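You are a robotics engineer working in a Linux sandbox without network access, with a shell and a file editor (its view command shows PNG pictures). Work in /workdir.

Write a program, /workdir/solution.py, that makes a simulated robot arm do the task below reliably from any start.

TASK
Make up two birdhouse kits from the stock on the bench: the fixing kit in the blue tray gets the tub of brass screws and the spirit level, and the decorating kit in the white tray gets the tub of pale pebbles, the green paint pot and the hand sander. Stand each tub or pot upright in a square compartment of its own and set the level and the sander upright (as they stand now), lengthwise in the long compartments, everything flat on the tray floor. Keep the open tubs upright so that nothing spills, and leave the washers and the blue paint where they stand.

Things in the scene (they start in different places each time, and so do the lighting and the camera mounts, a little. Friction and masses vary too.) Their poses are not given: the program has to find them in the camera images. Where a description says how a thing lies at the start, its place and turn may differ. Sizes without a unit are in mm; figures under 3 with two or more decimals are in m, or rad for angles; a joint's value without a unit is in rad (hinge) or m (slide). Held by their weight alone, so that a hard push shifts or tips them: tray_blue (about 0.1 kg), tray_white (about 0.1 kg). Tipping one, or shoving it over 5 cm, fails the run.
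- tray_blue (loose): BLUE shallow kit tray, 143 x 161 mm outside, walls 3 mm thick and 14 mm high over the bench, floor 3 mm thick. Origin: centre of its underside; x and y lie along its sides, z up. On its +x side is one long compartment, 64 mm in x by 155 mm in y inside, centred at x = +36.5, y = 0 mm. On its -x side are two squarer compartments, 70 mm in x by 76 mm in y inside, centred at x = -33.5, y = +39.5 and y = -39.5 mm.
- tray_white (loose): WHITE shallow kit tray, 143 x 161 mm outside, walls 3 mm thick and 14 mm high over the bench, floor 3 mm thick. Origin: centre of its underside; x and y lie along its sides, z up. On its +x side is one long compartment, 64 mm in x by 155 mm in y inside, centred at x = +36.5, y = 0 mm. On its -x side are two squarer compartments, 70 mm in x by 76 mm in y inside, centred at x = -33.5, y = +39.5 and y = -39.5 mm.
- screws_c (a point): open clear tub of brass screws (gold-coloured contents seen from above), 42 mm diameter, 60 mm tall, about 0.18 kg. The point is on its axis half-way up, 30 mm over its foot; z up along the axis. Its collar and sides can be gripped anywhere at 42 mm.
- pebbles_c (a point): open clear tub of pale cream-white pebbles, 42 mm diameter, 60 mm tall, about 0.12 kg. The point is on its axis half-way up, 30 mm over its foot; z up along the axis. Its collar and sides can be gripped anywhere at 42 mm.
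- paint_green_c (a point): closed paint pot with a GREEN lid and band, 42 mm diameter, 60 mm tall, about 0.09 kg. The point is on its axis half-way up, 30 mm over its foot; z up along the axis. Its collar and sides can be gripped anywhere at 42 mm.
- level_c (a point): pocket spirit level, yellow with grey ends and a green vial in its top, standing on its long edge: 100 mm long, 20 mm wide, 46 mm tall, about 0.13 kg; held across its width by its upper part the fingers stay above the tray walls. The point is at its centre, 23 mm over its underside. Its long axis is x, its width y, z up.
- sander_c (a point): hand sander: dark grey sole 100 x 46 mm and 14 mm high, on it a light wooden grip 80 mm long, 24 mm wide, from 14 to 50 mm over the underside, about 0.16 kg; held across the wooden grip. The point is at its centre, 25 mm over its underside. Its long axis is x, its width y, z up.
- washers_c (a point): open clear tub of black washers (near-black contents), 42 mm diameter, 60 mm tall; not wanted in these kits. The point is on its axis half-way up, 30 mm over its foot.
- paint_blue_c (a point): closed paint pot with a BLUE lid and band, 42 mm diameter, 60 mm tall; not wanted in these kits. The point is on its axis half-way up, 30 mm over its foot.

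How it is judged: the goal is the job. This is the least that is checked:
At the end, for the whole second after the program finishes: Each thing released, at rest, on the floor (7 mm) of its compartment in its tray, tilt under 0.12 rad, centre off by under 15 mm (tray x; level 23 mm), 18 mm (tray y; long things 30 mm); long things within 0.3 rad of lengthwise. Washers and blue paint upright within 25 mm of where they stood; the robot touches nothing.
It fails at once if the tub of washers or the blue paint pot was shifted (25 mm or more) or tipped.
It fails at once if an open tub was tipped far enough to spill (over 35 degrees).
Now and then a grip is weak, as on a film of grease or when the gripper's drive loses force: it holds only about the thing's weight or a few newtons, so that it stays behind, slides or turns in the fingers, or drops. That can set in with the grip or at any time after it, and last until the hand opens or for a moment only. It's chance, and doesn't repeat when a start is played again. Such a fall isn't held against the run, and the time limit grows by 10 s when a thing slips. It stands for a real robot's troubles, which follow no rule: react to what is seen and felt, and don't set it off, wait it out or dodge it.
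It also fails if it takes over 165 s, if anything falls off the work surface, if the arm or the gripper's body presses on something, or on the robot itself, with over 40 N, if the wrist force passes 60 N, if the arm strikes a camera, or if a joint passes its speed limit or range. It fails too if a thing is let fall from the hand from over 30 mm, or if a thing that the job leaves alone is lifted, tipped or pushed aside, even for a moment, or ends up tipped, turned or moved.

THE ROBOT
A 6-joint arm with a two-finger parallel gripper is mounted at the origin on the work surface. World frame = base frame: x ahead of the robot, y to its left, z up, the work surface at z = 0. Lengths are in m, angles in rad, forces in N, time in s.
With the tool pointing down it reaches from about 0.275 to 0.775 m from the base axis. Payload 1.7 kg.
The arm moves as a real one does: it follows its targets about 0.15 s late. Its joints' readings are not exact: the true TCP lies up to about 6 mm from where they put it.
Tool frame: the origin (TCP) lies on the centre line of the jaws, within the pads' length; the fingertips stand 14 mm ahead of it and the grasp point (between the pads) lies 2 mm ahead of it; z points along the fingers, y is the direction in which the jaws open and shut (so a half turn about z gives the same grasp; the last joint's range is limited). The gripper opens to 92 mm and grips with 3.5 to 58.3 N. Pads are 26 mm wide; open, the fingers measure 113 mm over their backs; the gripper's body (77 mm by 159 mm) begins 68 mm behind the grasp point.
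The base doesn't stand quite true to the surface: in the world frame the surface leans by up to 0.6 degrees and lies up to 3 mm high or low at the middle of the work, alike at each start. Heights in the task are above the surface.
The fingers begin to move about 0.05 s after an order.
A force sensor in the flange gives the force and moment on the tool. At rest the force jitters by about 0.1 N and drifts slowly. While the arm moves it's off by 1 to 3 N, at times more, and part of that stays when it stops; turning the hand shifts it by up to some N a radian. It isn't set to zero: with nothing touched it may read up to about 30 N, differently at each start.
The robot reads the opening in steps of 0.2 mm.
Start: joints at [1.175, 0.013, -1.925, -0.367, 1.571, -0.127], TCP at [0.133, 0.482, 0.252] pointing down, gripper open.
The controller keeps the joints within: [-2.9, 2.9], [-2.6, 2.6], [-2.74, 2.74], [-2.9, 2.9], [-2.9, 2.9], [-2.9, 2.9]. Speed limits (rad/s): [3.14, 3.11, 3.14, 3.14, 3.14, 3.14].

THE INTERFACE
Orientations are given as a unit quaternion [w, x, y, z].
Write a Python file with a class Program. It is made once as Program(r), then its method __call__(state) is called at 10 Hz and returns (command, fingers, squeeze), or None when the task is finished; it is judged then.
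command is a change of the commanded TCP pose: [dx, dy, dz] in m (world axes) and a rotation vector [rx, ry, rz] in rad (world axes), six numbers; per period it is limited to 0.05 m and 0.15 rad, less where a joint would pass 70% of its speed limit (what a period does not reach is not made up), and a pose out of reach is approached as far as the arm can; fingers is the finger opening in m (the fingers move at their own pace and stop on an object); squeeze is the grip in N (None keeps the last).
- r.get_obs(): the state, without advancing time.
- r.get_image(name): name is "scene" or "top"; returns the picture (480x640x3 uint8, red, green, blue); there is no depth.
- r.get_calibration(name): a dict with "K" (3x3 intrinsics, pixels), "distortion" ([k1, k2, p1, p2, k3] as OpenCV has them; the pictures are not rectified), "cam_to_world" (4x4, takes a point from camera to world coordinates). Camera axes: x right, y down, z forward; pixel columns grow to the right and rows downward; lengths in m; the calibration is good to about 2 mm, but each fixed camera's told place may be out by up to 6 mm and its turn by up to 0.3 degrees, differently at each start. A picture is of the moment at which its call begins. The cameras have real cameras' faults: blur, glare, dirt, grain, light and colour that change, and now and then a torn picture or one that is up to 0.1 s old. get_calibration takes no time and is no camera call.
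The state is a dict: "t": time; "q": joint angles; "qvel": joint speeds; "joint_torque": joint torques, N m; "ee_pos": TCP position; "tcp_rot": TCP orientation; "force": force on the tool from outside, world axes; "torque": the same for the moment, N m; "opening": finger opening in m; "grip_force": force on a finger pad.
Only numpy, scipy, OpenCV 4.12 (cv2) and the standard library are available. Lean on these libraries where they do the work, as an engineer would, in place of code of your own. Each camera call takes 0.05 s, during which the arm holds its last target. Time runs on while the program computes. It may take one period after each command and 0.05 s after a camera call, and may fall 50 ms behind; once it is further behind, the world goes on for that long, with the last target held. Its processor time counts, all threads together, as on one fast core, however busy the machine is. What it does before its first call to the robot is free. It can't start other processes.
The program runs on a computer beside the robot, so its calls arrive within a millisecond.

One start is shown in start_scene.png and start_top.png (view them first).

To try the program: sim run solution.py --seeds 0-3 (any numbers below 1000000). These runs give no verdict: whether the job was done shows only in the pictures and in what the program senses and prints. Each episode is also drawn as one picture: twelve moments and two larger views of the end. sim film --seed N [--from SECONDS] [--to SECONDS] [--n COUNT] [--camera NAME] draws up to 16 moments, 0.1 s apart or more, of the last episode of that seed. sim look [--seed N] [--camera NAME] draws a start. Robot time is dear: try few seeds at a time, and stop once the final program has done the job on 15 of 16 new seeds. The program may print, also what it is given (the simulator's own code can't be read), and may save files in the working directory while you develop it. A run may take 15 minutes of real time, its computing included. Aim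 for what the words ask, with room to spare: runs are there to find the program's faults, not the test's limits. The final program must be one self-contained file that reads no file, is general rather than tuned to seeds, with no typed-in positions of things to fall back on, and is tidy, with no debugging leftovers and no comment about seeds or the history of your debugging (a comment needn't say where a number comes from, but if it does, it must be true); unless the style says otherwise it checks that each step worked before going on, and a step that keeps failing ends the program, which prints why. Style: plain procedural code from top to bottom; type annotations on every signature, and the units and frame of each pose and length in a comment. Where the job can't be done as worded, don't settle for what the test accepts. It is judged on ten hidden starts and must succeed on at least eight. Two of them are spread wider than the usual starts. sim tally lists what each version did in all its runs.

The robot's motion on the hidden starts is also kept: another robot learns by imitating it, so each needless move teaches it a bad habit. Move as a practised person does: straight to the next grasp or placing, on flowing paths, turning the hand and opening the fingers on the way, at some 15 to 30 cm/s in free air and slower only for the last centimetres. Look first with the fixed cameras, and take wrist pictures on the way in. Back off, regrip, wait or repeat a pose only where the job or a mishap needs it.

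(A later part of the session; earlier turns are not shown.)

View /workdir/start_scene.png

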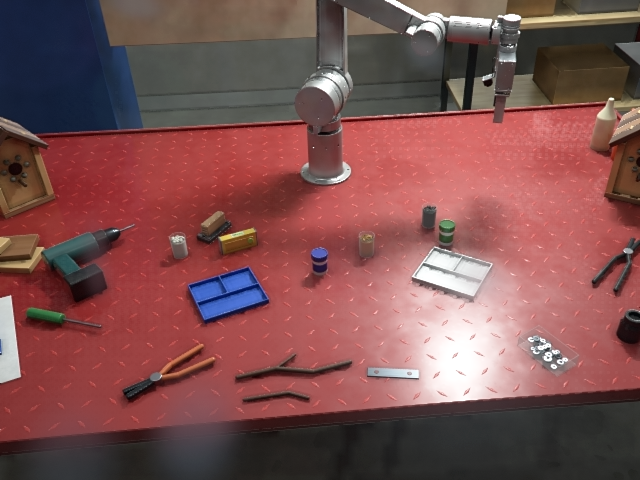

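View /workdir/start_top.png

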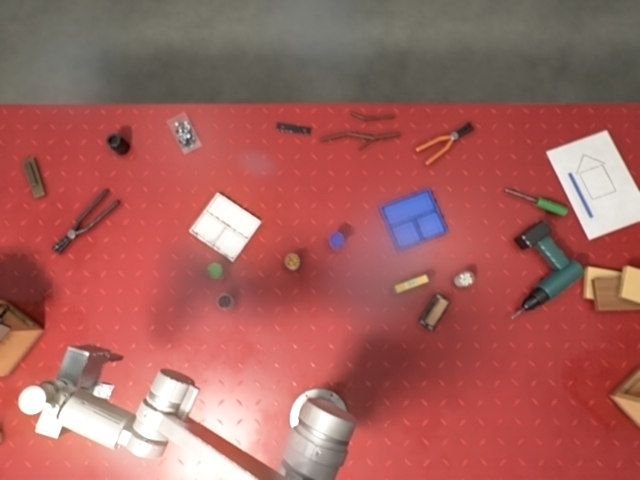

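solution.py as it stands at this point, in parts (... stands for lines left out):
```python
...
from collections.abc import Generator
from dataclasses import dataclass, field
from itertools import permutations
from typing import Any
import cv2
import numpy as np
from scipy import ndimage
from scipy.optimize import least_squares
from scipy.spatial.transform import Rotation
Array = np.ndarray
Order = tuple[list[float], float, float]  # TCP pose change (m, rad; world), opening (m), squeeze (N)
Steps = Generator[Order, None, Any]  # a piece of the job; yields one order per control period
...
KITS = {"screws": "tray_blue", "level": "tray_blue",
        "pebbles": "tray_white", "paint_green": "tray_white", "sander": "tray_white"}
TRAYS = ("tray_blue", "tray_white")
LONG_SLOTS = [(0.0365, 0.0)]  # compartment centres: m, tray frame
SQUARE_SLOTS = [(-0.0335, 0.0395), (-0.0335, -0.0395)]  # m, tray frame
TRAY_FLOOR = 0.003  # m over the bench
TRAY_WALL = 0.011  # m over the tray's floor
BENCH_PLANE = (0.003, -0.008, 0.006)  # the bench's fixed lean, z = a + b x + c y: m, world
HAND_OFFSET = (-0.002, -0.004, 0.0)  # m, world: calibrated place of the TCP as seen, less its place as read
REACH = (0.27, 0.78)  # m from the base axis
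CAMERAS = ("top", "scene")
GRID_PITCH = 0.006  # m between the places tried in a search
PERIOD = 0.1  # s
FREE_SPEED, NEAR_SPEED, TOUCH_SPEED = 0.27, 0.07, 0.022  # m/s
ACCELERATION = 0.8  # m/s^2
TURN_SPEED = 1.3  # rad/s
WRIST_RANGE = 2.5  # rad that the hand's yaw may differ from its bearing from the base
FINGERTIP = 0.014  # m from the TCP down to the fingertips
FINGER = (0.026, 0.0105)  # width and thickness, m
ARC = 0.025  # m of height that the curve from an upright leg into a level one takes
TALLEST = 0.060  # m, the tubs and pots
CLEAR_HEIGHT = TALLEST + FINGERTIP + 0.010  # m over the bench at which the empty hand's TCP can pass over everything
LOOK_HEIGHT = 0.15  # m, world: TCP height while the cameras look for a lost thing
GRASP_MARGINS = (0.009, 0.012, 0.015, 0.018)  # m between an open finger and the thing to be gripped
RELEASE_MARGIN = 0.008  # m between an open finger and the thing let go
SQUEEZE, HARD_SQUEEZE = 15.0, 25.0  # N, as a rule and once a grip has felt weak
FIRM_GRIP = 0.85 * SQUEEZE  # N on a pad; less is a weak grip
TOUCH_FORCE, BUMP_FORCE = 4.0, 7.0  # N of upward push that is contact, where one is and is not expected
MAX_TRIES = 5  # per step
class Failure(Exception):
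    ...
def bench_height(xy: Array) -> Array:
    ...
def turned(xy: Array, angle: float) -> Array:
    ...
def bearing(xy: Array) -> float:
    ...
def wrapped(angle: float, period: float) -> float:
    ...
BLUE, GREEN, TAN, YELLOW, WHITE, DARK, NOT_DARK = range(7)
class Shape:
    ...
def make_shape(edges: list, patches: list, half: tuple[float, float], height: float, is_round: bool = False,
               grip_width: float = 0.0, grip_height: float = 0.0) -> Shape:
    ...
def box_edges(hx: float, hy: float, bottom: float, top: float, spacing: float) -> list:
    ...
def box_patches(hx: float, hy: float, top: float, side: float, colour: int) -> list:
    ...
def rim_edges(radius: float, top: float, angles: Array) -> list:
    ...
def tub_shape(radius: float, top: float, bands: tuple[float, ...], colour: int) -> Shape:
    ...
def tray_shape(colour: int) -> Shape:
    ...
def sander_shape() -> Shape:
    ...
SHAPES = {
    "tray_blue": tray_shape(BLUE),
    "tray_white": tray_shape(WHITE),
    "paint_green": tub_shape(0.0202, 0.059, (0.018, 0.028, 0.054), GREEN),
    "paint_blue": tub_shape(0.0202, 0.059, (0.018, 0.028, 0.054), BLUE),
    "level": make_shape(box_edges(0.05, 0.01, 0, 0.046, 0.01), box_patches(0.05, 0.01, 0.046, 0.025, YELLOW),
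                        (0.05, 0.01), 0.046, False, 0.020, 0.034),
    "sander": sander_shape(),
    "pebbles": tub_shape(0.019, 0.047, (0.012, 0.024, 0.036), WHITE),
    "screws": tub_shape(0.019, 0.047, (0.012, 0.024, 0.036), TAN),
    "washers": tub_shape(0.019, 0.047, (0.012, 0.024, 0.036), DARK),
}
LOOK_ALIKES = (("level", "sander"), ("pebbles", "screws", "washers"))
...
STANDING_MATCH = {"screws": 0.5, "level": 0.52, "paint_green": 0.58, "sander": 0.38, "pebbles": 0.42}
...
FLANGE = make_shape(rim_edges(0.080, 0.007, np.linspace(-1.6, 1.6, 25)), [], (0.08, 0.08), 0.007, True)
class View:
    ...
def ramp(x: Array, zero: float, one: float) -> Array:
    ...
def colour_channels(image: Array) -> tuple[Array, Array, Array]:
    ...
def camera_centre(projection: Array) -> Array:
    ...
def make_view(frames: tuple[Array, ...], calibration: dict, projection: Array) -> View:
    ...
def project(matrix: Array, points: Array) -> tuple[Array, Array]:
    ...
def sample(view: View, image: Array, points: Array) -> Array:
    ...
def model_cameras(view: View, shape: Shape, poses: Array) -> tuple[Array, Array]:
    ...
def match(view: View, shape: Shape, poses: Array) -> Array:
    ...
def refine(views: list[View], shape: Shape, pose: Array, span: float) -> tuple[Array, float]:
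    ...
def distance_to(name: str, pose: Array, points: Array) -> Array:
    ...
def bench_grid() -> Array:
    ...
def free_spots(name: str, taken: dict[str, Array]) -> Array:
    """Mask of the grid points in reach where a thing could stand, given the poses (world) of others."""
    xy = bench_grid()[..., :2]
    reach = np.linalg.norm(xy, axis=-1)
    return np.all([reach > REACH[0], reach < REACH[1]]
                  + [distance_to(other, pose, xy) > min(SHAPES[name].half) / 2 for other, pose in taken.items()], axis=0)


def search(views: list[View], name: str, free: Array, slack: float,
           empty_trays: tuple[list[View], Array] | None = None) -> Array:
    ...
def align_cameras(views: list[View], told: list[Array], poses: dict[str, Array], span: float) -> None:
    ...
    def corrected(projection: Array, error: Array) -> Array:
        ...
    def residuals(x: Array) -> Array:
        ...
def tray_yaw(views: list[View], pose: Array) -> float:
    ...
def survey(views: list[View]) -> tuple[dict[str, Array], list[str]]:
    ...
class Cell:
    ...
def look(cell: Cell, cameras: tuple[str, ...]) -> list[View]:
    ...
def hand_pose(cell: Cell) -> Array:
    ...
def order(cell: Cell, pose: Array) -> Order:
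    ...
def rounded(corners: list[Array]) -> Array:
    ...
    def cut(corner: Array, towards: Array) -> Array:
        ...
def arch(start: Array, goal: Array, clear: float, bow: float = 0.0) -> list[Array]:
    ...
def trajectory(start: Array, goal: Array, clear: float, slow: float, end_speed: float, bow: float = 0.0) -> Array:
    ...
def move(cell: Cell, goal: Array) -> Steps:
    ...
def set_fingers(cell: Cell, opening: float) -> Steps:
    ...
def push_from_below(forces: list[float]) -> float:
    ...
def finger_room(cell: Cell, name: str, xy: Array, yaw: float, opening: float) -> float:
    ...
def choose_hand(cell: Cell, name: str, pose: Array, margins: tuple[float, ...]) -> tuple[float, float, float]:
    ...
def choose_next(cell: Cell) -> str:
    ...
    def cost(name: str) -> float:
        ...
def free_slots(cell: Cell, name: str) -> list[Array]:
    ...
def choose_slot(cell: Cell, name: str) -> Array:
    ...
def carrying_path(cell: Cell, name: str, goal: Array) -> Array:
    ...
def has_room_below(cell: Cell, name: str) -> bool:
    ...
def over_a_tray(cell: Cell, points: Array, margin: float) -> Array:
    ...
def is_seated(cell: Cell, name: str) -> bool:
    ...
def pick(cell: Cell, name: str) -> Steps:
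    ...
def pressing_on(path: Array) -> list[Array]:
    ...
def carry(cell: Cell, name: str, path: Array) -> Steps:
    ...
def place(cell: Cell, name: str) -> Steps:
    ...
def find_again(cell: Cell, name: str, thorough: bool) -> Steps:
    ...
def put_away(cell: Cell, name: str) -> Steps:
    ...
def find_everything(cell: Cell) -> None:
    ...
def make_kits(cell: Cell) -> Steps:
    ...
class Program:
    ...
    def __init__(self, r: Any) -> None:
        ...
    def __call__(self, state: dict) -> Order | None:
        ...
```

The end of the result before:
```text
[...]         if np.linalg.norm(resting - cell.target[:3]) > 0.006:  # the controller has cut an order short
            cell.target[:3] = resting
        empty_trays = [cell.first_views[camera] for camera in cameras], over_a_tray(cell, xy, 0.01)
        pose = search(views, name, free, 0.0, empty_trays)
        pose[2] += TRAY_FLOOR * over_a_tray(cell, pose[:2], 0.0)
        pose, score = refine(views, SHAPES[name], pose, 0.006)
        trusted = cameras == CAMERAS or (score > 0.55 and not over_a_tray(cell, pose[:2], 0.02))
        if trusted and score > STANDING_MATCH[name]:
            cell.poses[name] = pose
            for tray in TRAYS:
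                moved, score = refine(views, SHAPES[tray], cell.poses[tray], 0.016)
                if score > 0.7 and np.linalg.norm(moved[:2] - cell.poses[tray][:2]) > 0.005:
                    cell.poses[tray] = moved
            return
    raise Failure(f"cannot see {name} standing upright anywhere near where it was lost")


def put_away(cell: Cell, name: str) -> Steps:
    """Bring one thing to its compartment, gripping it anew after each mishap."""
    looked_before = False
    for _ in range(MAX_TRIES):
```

```bash
cd /workdir; cat > ed.py <<'E'
s=open('solution.py').read()
a='''    return np.all([reach > REACH[0], reach < REACH[1]]
                  + [distance_to(other, pose, xy) > min(SHAPES[name].half) / 2 for other, pose in taken.items()], axis=0)
'''
b='''    free = (reach > REACH[0]) & (reach < REACH[1])
    for other, pose in taken.items():
        free &= distance_to(other, pose, xy) > min(SHAPES[name].half) / 2
    return free
'''
assert a in s; open('solution.py','w').write(s.replace(a,b))
E
python3 ed.py; sim run solution.py --seeds 300-307 | tee out.txt | grep -v -e drawn -e printed
cat > ends.py <<'E'
import sys,cv2,numpy as np
T=[]
for l in open('out.txt'):
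    if 'drawn' in l:
        im=cv2.imread(l.split()[-1]); t=np.hstack([cv2.resize(im[805:975,130:490],None,fx=1.4,fy=1.4,interpolation=cv2.INTER_CUBIC)[:238],cv2.resize(im[850:1000,740:1080],(540,238),interpolation=cv2.INTER_CUBIC)])
        cv2.putText(t,l.split()[1],(5,20),0,.7,(0,255,255),2); T.append(t)
cv2.imwrite('pics/ends.png',cv2.resize(np.vstack(T),None,fx=1.05,fy=1.05))
E
python3 ends.py
```

View /workdir/pics/ends.png

```text
seed 300: ran (35.8 s, 0.85 s of it while the program computed)
  peaks (forces smoothed over 0.04 s; joint_speed as a share of its limit): {'wrist_N': 14.16, 'joint_speed': 0.4}
    The grip on level failed at the lift.
    Both kits are made up.
seed 301: ran (37.33 s, 0.72 s of it while the program computed)
  peaks (forces smoothed over 0.04 s; joint_speed as a share of its limit): {'wrist_N': 15.6, 'joint_speed': 0.42}
    Lost hold of screws.
    Lost hold of screws.
    Both kits are made up.
seed 302: ran (30.97 s, 0.62 s of it while the program computed)
  peaks (forces smoothed over 0.04 s; joint_speed as a share of its limit): {'wrist_N': 11.95, 'joint_speed': 0.42}
    Both kits are made up.
seed 303: ran (37.45 s, 0.8 s of it while the program computed)
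  peaks (forces smoothed over 0.04 s; joint_speed as a share of its limit): {'wrist_N': 11.57, 'joint_speed': 0.5}
    The grip on paint_green failed at the lift.
    Both kits are made up.
seed 304: ran (30.02 s, 0.68 s of it while the program computed)
  peaks (forces smoothed over 0.04 s; joint_speed as a share of its limit): {'wrist_N': 11.51, 'joint_speed': 0.5}
    Both kits are made up.
seed 305: ran (30.6 s, 0.75 s of it while the program computed)
  peaks (forces smoothed over 0.04 s; joint_speed as a share of its limit): {'wrist_N': 11.67, 'joint_speed': 0.41}
    Both kits are made up.
seed 306: ran (35.61 s, 0.56 s of it while the program computed)
  peaks (forces smoothed over 0.04 s; joint_speed as a share of its limit): {'wrist_N': 16.42, 'joint_speed': 0.35}
    Both kits are made up.
seed 307: ran (29.47 s, 0.82 s of it while the program computed)
  peaks (forces smoothed over 0.04 s; joint_speed as a share of its limit): {'wrist_N': 16.46, 'joint_speed': 0.38}
    Both kits are made up.
8 run
```

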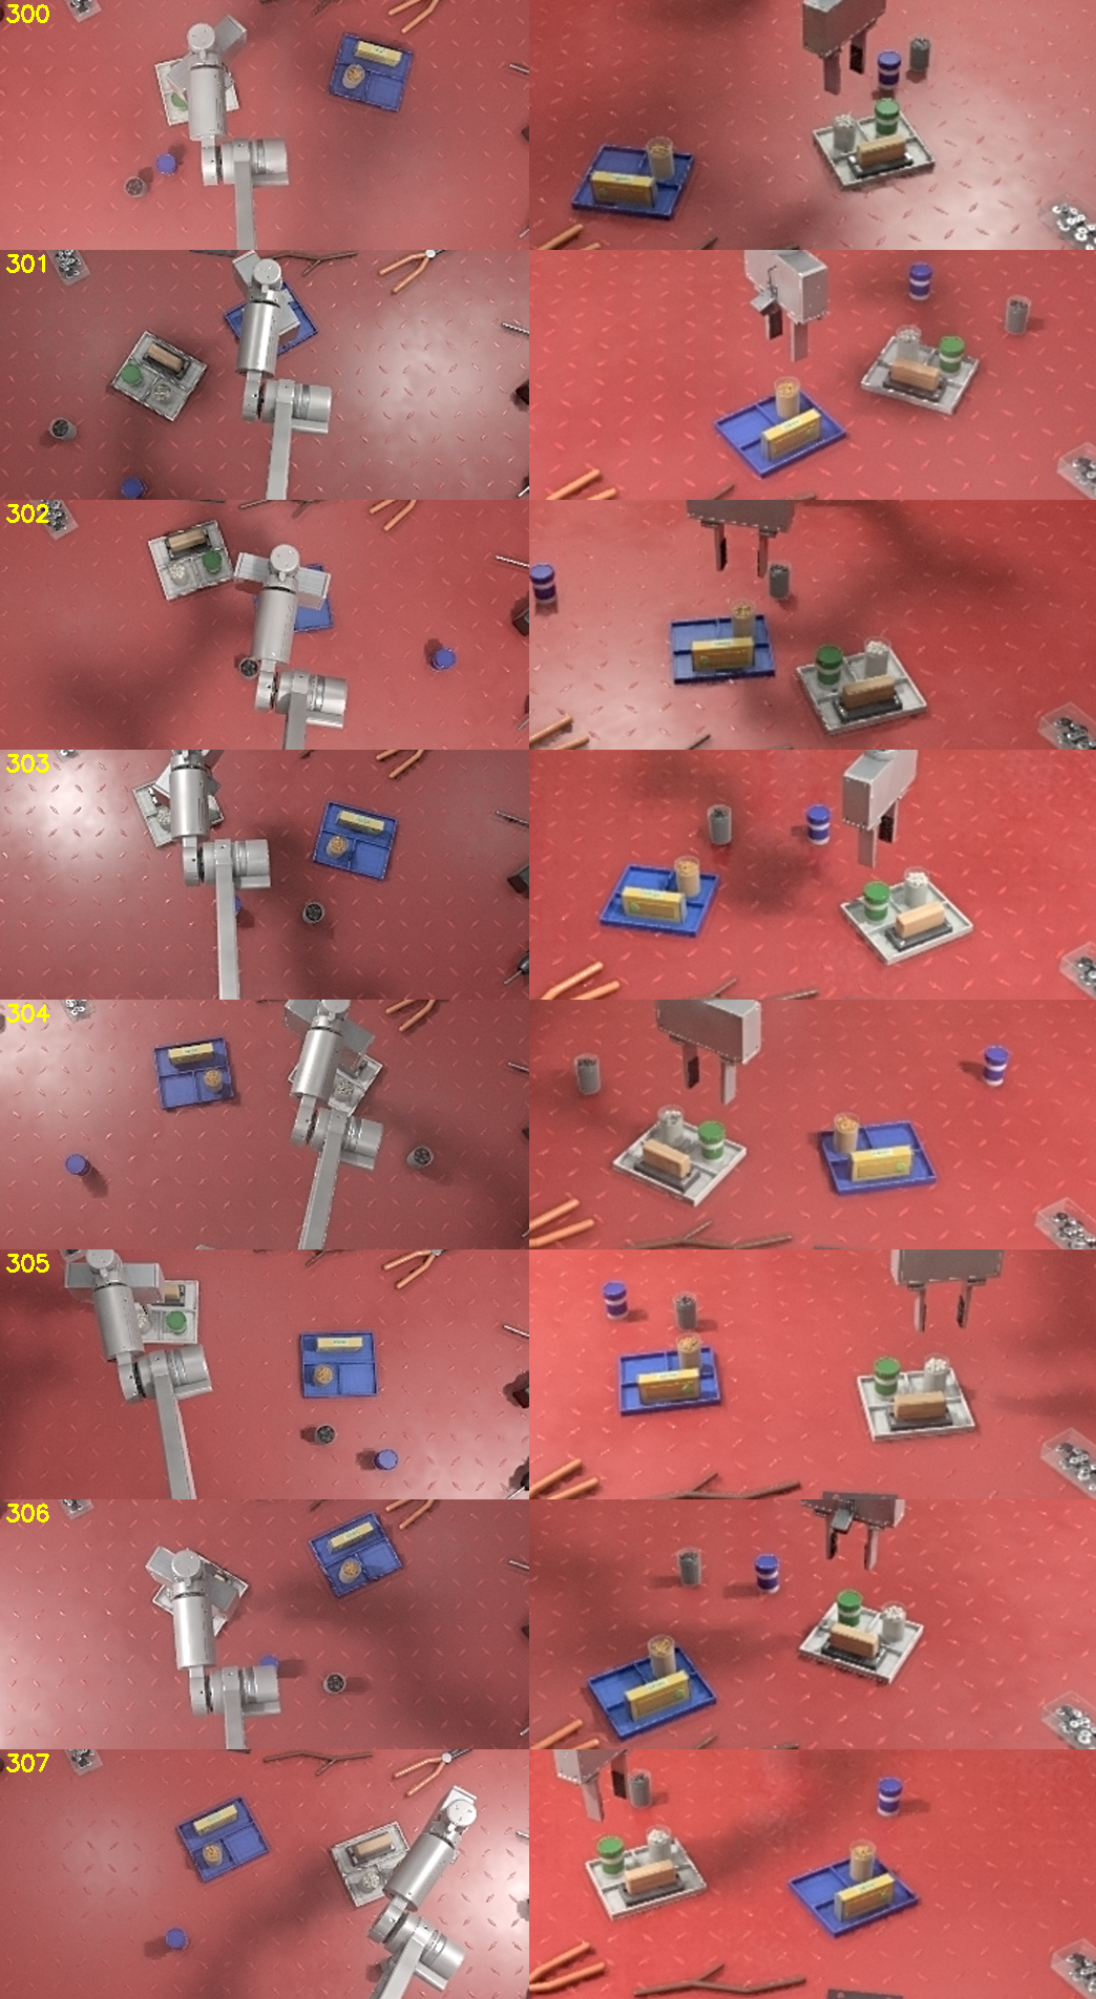

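```bash
cd /workdir; sim film --seed 301 --from 24 --to 34 --n 16; sim run solution.py --seeds 308-315 | tee out.txt | grep -v -e drawn -e printed; python3 ends.py; sim tally; cp $(ls -t pics/part_*_301.png | head -1) pics/p301.png
```

View /workdir/pics/ends.png

View /workdir/pics/p301.png

```text
picture: /workdir/pics/part_3_301.png
seed 308: ran (33.62 s, 1.07 s of it while the program computed)
  peaks (forces smoothed over 0.04 s; joint_speed as a share of its limit): {'wrist_N': 16.43, 'joint_speed': 0.47}
    Both kits are made up.
seed 309: ran (30.02 s, 0.97 s of it while the program computed)
  peaks (forces smoothed over 0.04 s; joint_speed as a share of its limit): {'wrist_N': 15.24, 'joint_speed': 0.5}
    Both kits are made up.
seed 310: ran (30.54 s, 0.89 s of it while the program computed)
  peaks (forces smoothed over 0.04 s; joint_speed as a share of its limit): {'wrist_N': 14.19, 'joint_speed': 0.53}
    Both kits are made up.
seed 311: ran (31.09 s, 0.94 s of it while the program computed)
  peaks (forces smoothed over 0.04 s; joint_speed as a share of its limit): {'wrist_N': 17.79, 'joint_speed': 0.47}
    The grip on level failed at the lift.
    The grip on sander failed at the lift.
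    Both kits are made up.
seed 312: ran (30.27 s, 0.72 s of it while the program computed)
  peaks (forces smoothed over 0.04 s; joint_speed as a share of its limit): {'wrist_N': 20.57, 'joint_speed': 0.52}
    Finished, but the scene camera cannot confirm pebbles.
seed 313: ran (29.52 s, 0.97 s of it while the program computed)
  peaks (forces smoothed over 0.04 s; joint_speed as a share of its limit): {'wrist_N': 15.47, 'joint_speed': 0.46}
    The grip on level failed at the lift.
    Both kits are made up.
seed 314: ran (30.84 s, 0.59 s of it while the program computed)
  peaks (forces smoothed over 0.04 s; joint_speed as a share of its limit): {'wrist_N': 14.84, 'joint_speed': 0.47}
    Both kits are made up.
seed 315: ran (31.68 s, 0.63 s of it while the program computed)
  peaks (forces smoothed over 0.04 s; joint_speed as a share of its limit): {'wrist_N': 18.87, 'joint_speed': 0.41}
    Both kits are made up.
8 run
version 1, grab.py: 2 runs, on seeds 0-1; peak wrist force 0 N, highest fall 0 mm, largest shift of a thing to be left alone 0 mm
version 2, grab.py: 46 runs, on seeds 2-15,100-131; peak wrist force 0 N, highest fall 0 mm, largest shift of a thing to be left alone 0 mm
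version 3, dbg.py: 6 runs, on seeds 0-5; peak wrist force 22 N, highest fall 0 mm, largest shift of a thing to be left alone 0 mm
version 4, dbg.py: 2 runs, on seeds 6-7; peak wrist force 34 N, highest fall 12 mm, largest shift of a thing to be left alone 0 mm
version 5, dbg.py: 2 runs, on seeds 8-9; peak wrist force 22 N, highest fall 53 mm, largest shift of a thing to be left alone 1 mm
version 6, dbg.py: 2 runs, on seeds 6-7; peak wrist force 20 N, highest fall 9 mm, largest shift of a thing to be left alone 0 mm
version 7, dbg.py: 2 runs, on seeds 9-10; peak wrist force 20 N, highest fall 16 mm, largest shift of a thing to be left alone 0 mm
version 8, dbg.py: 8 runs, on seeds 200-207; peak wrist force 21 N, highest fall 0 mm, largest shift of a thing to be left alone 0 mm
version 9, solution.py as it stands: 16 runs, on seeds 300-315; peak wrist force 21 N, highest fall 0 mm, largest shift of a thing to be left alone 0 mm
```

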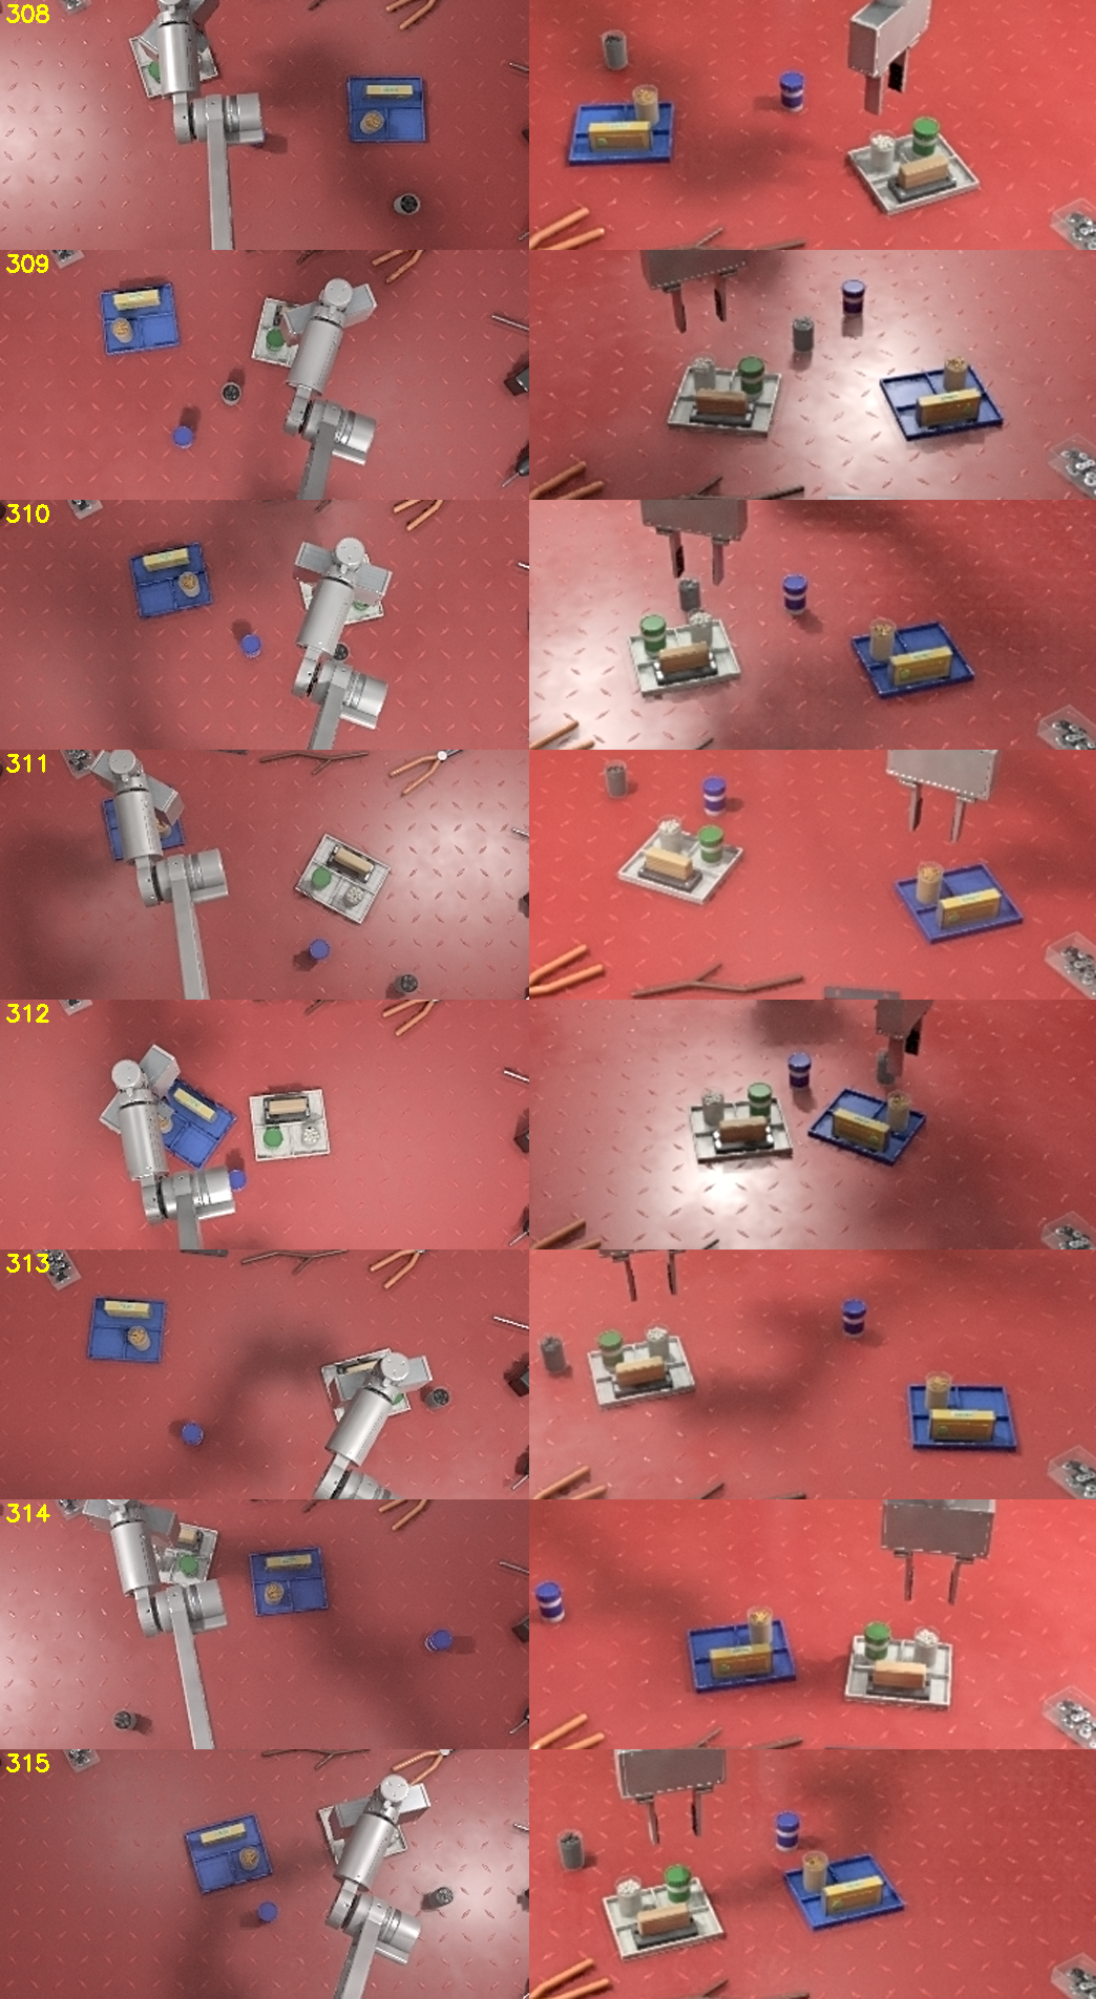

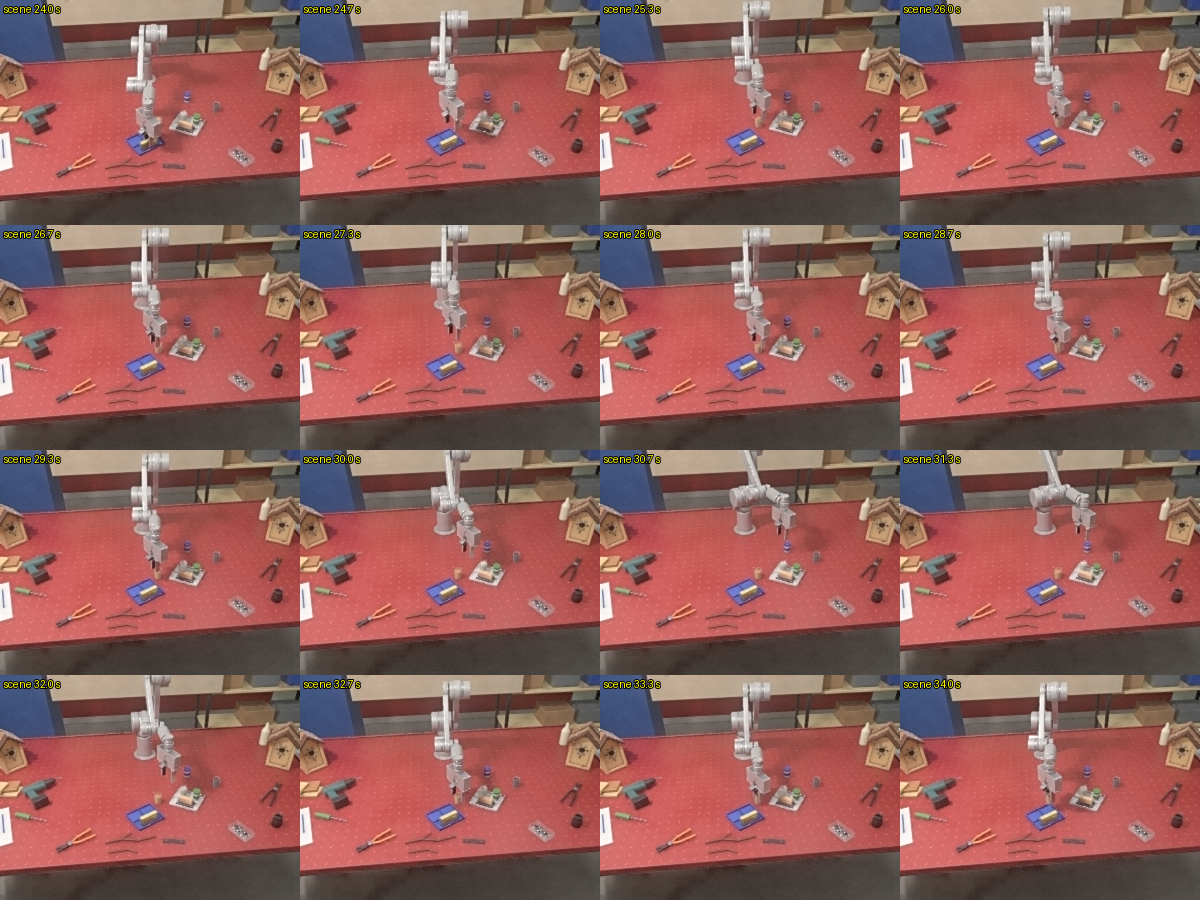

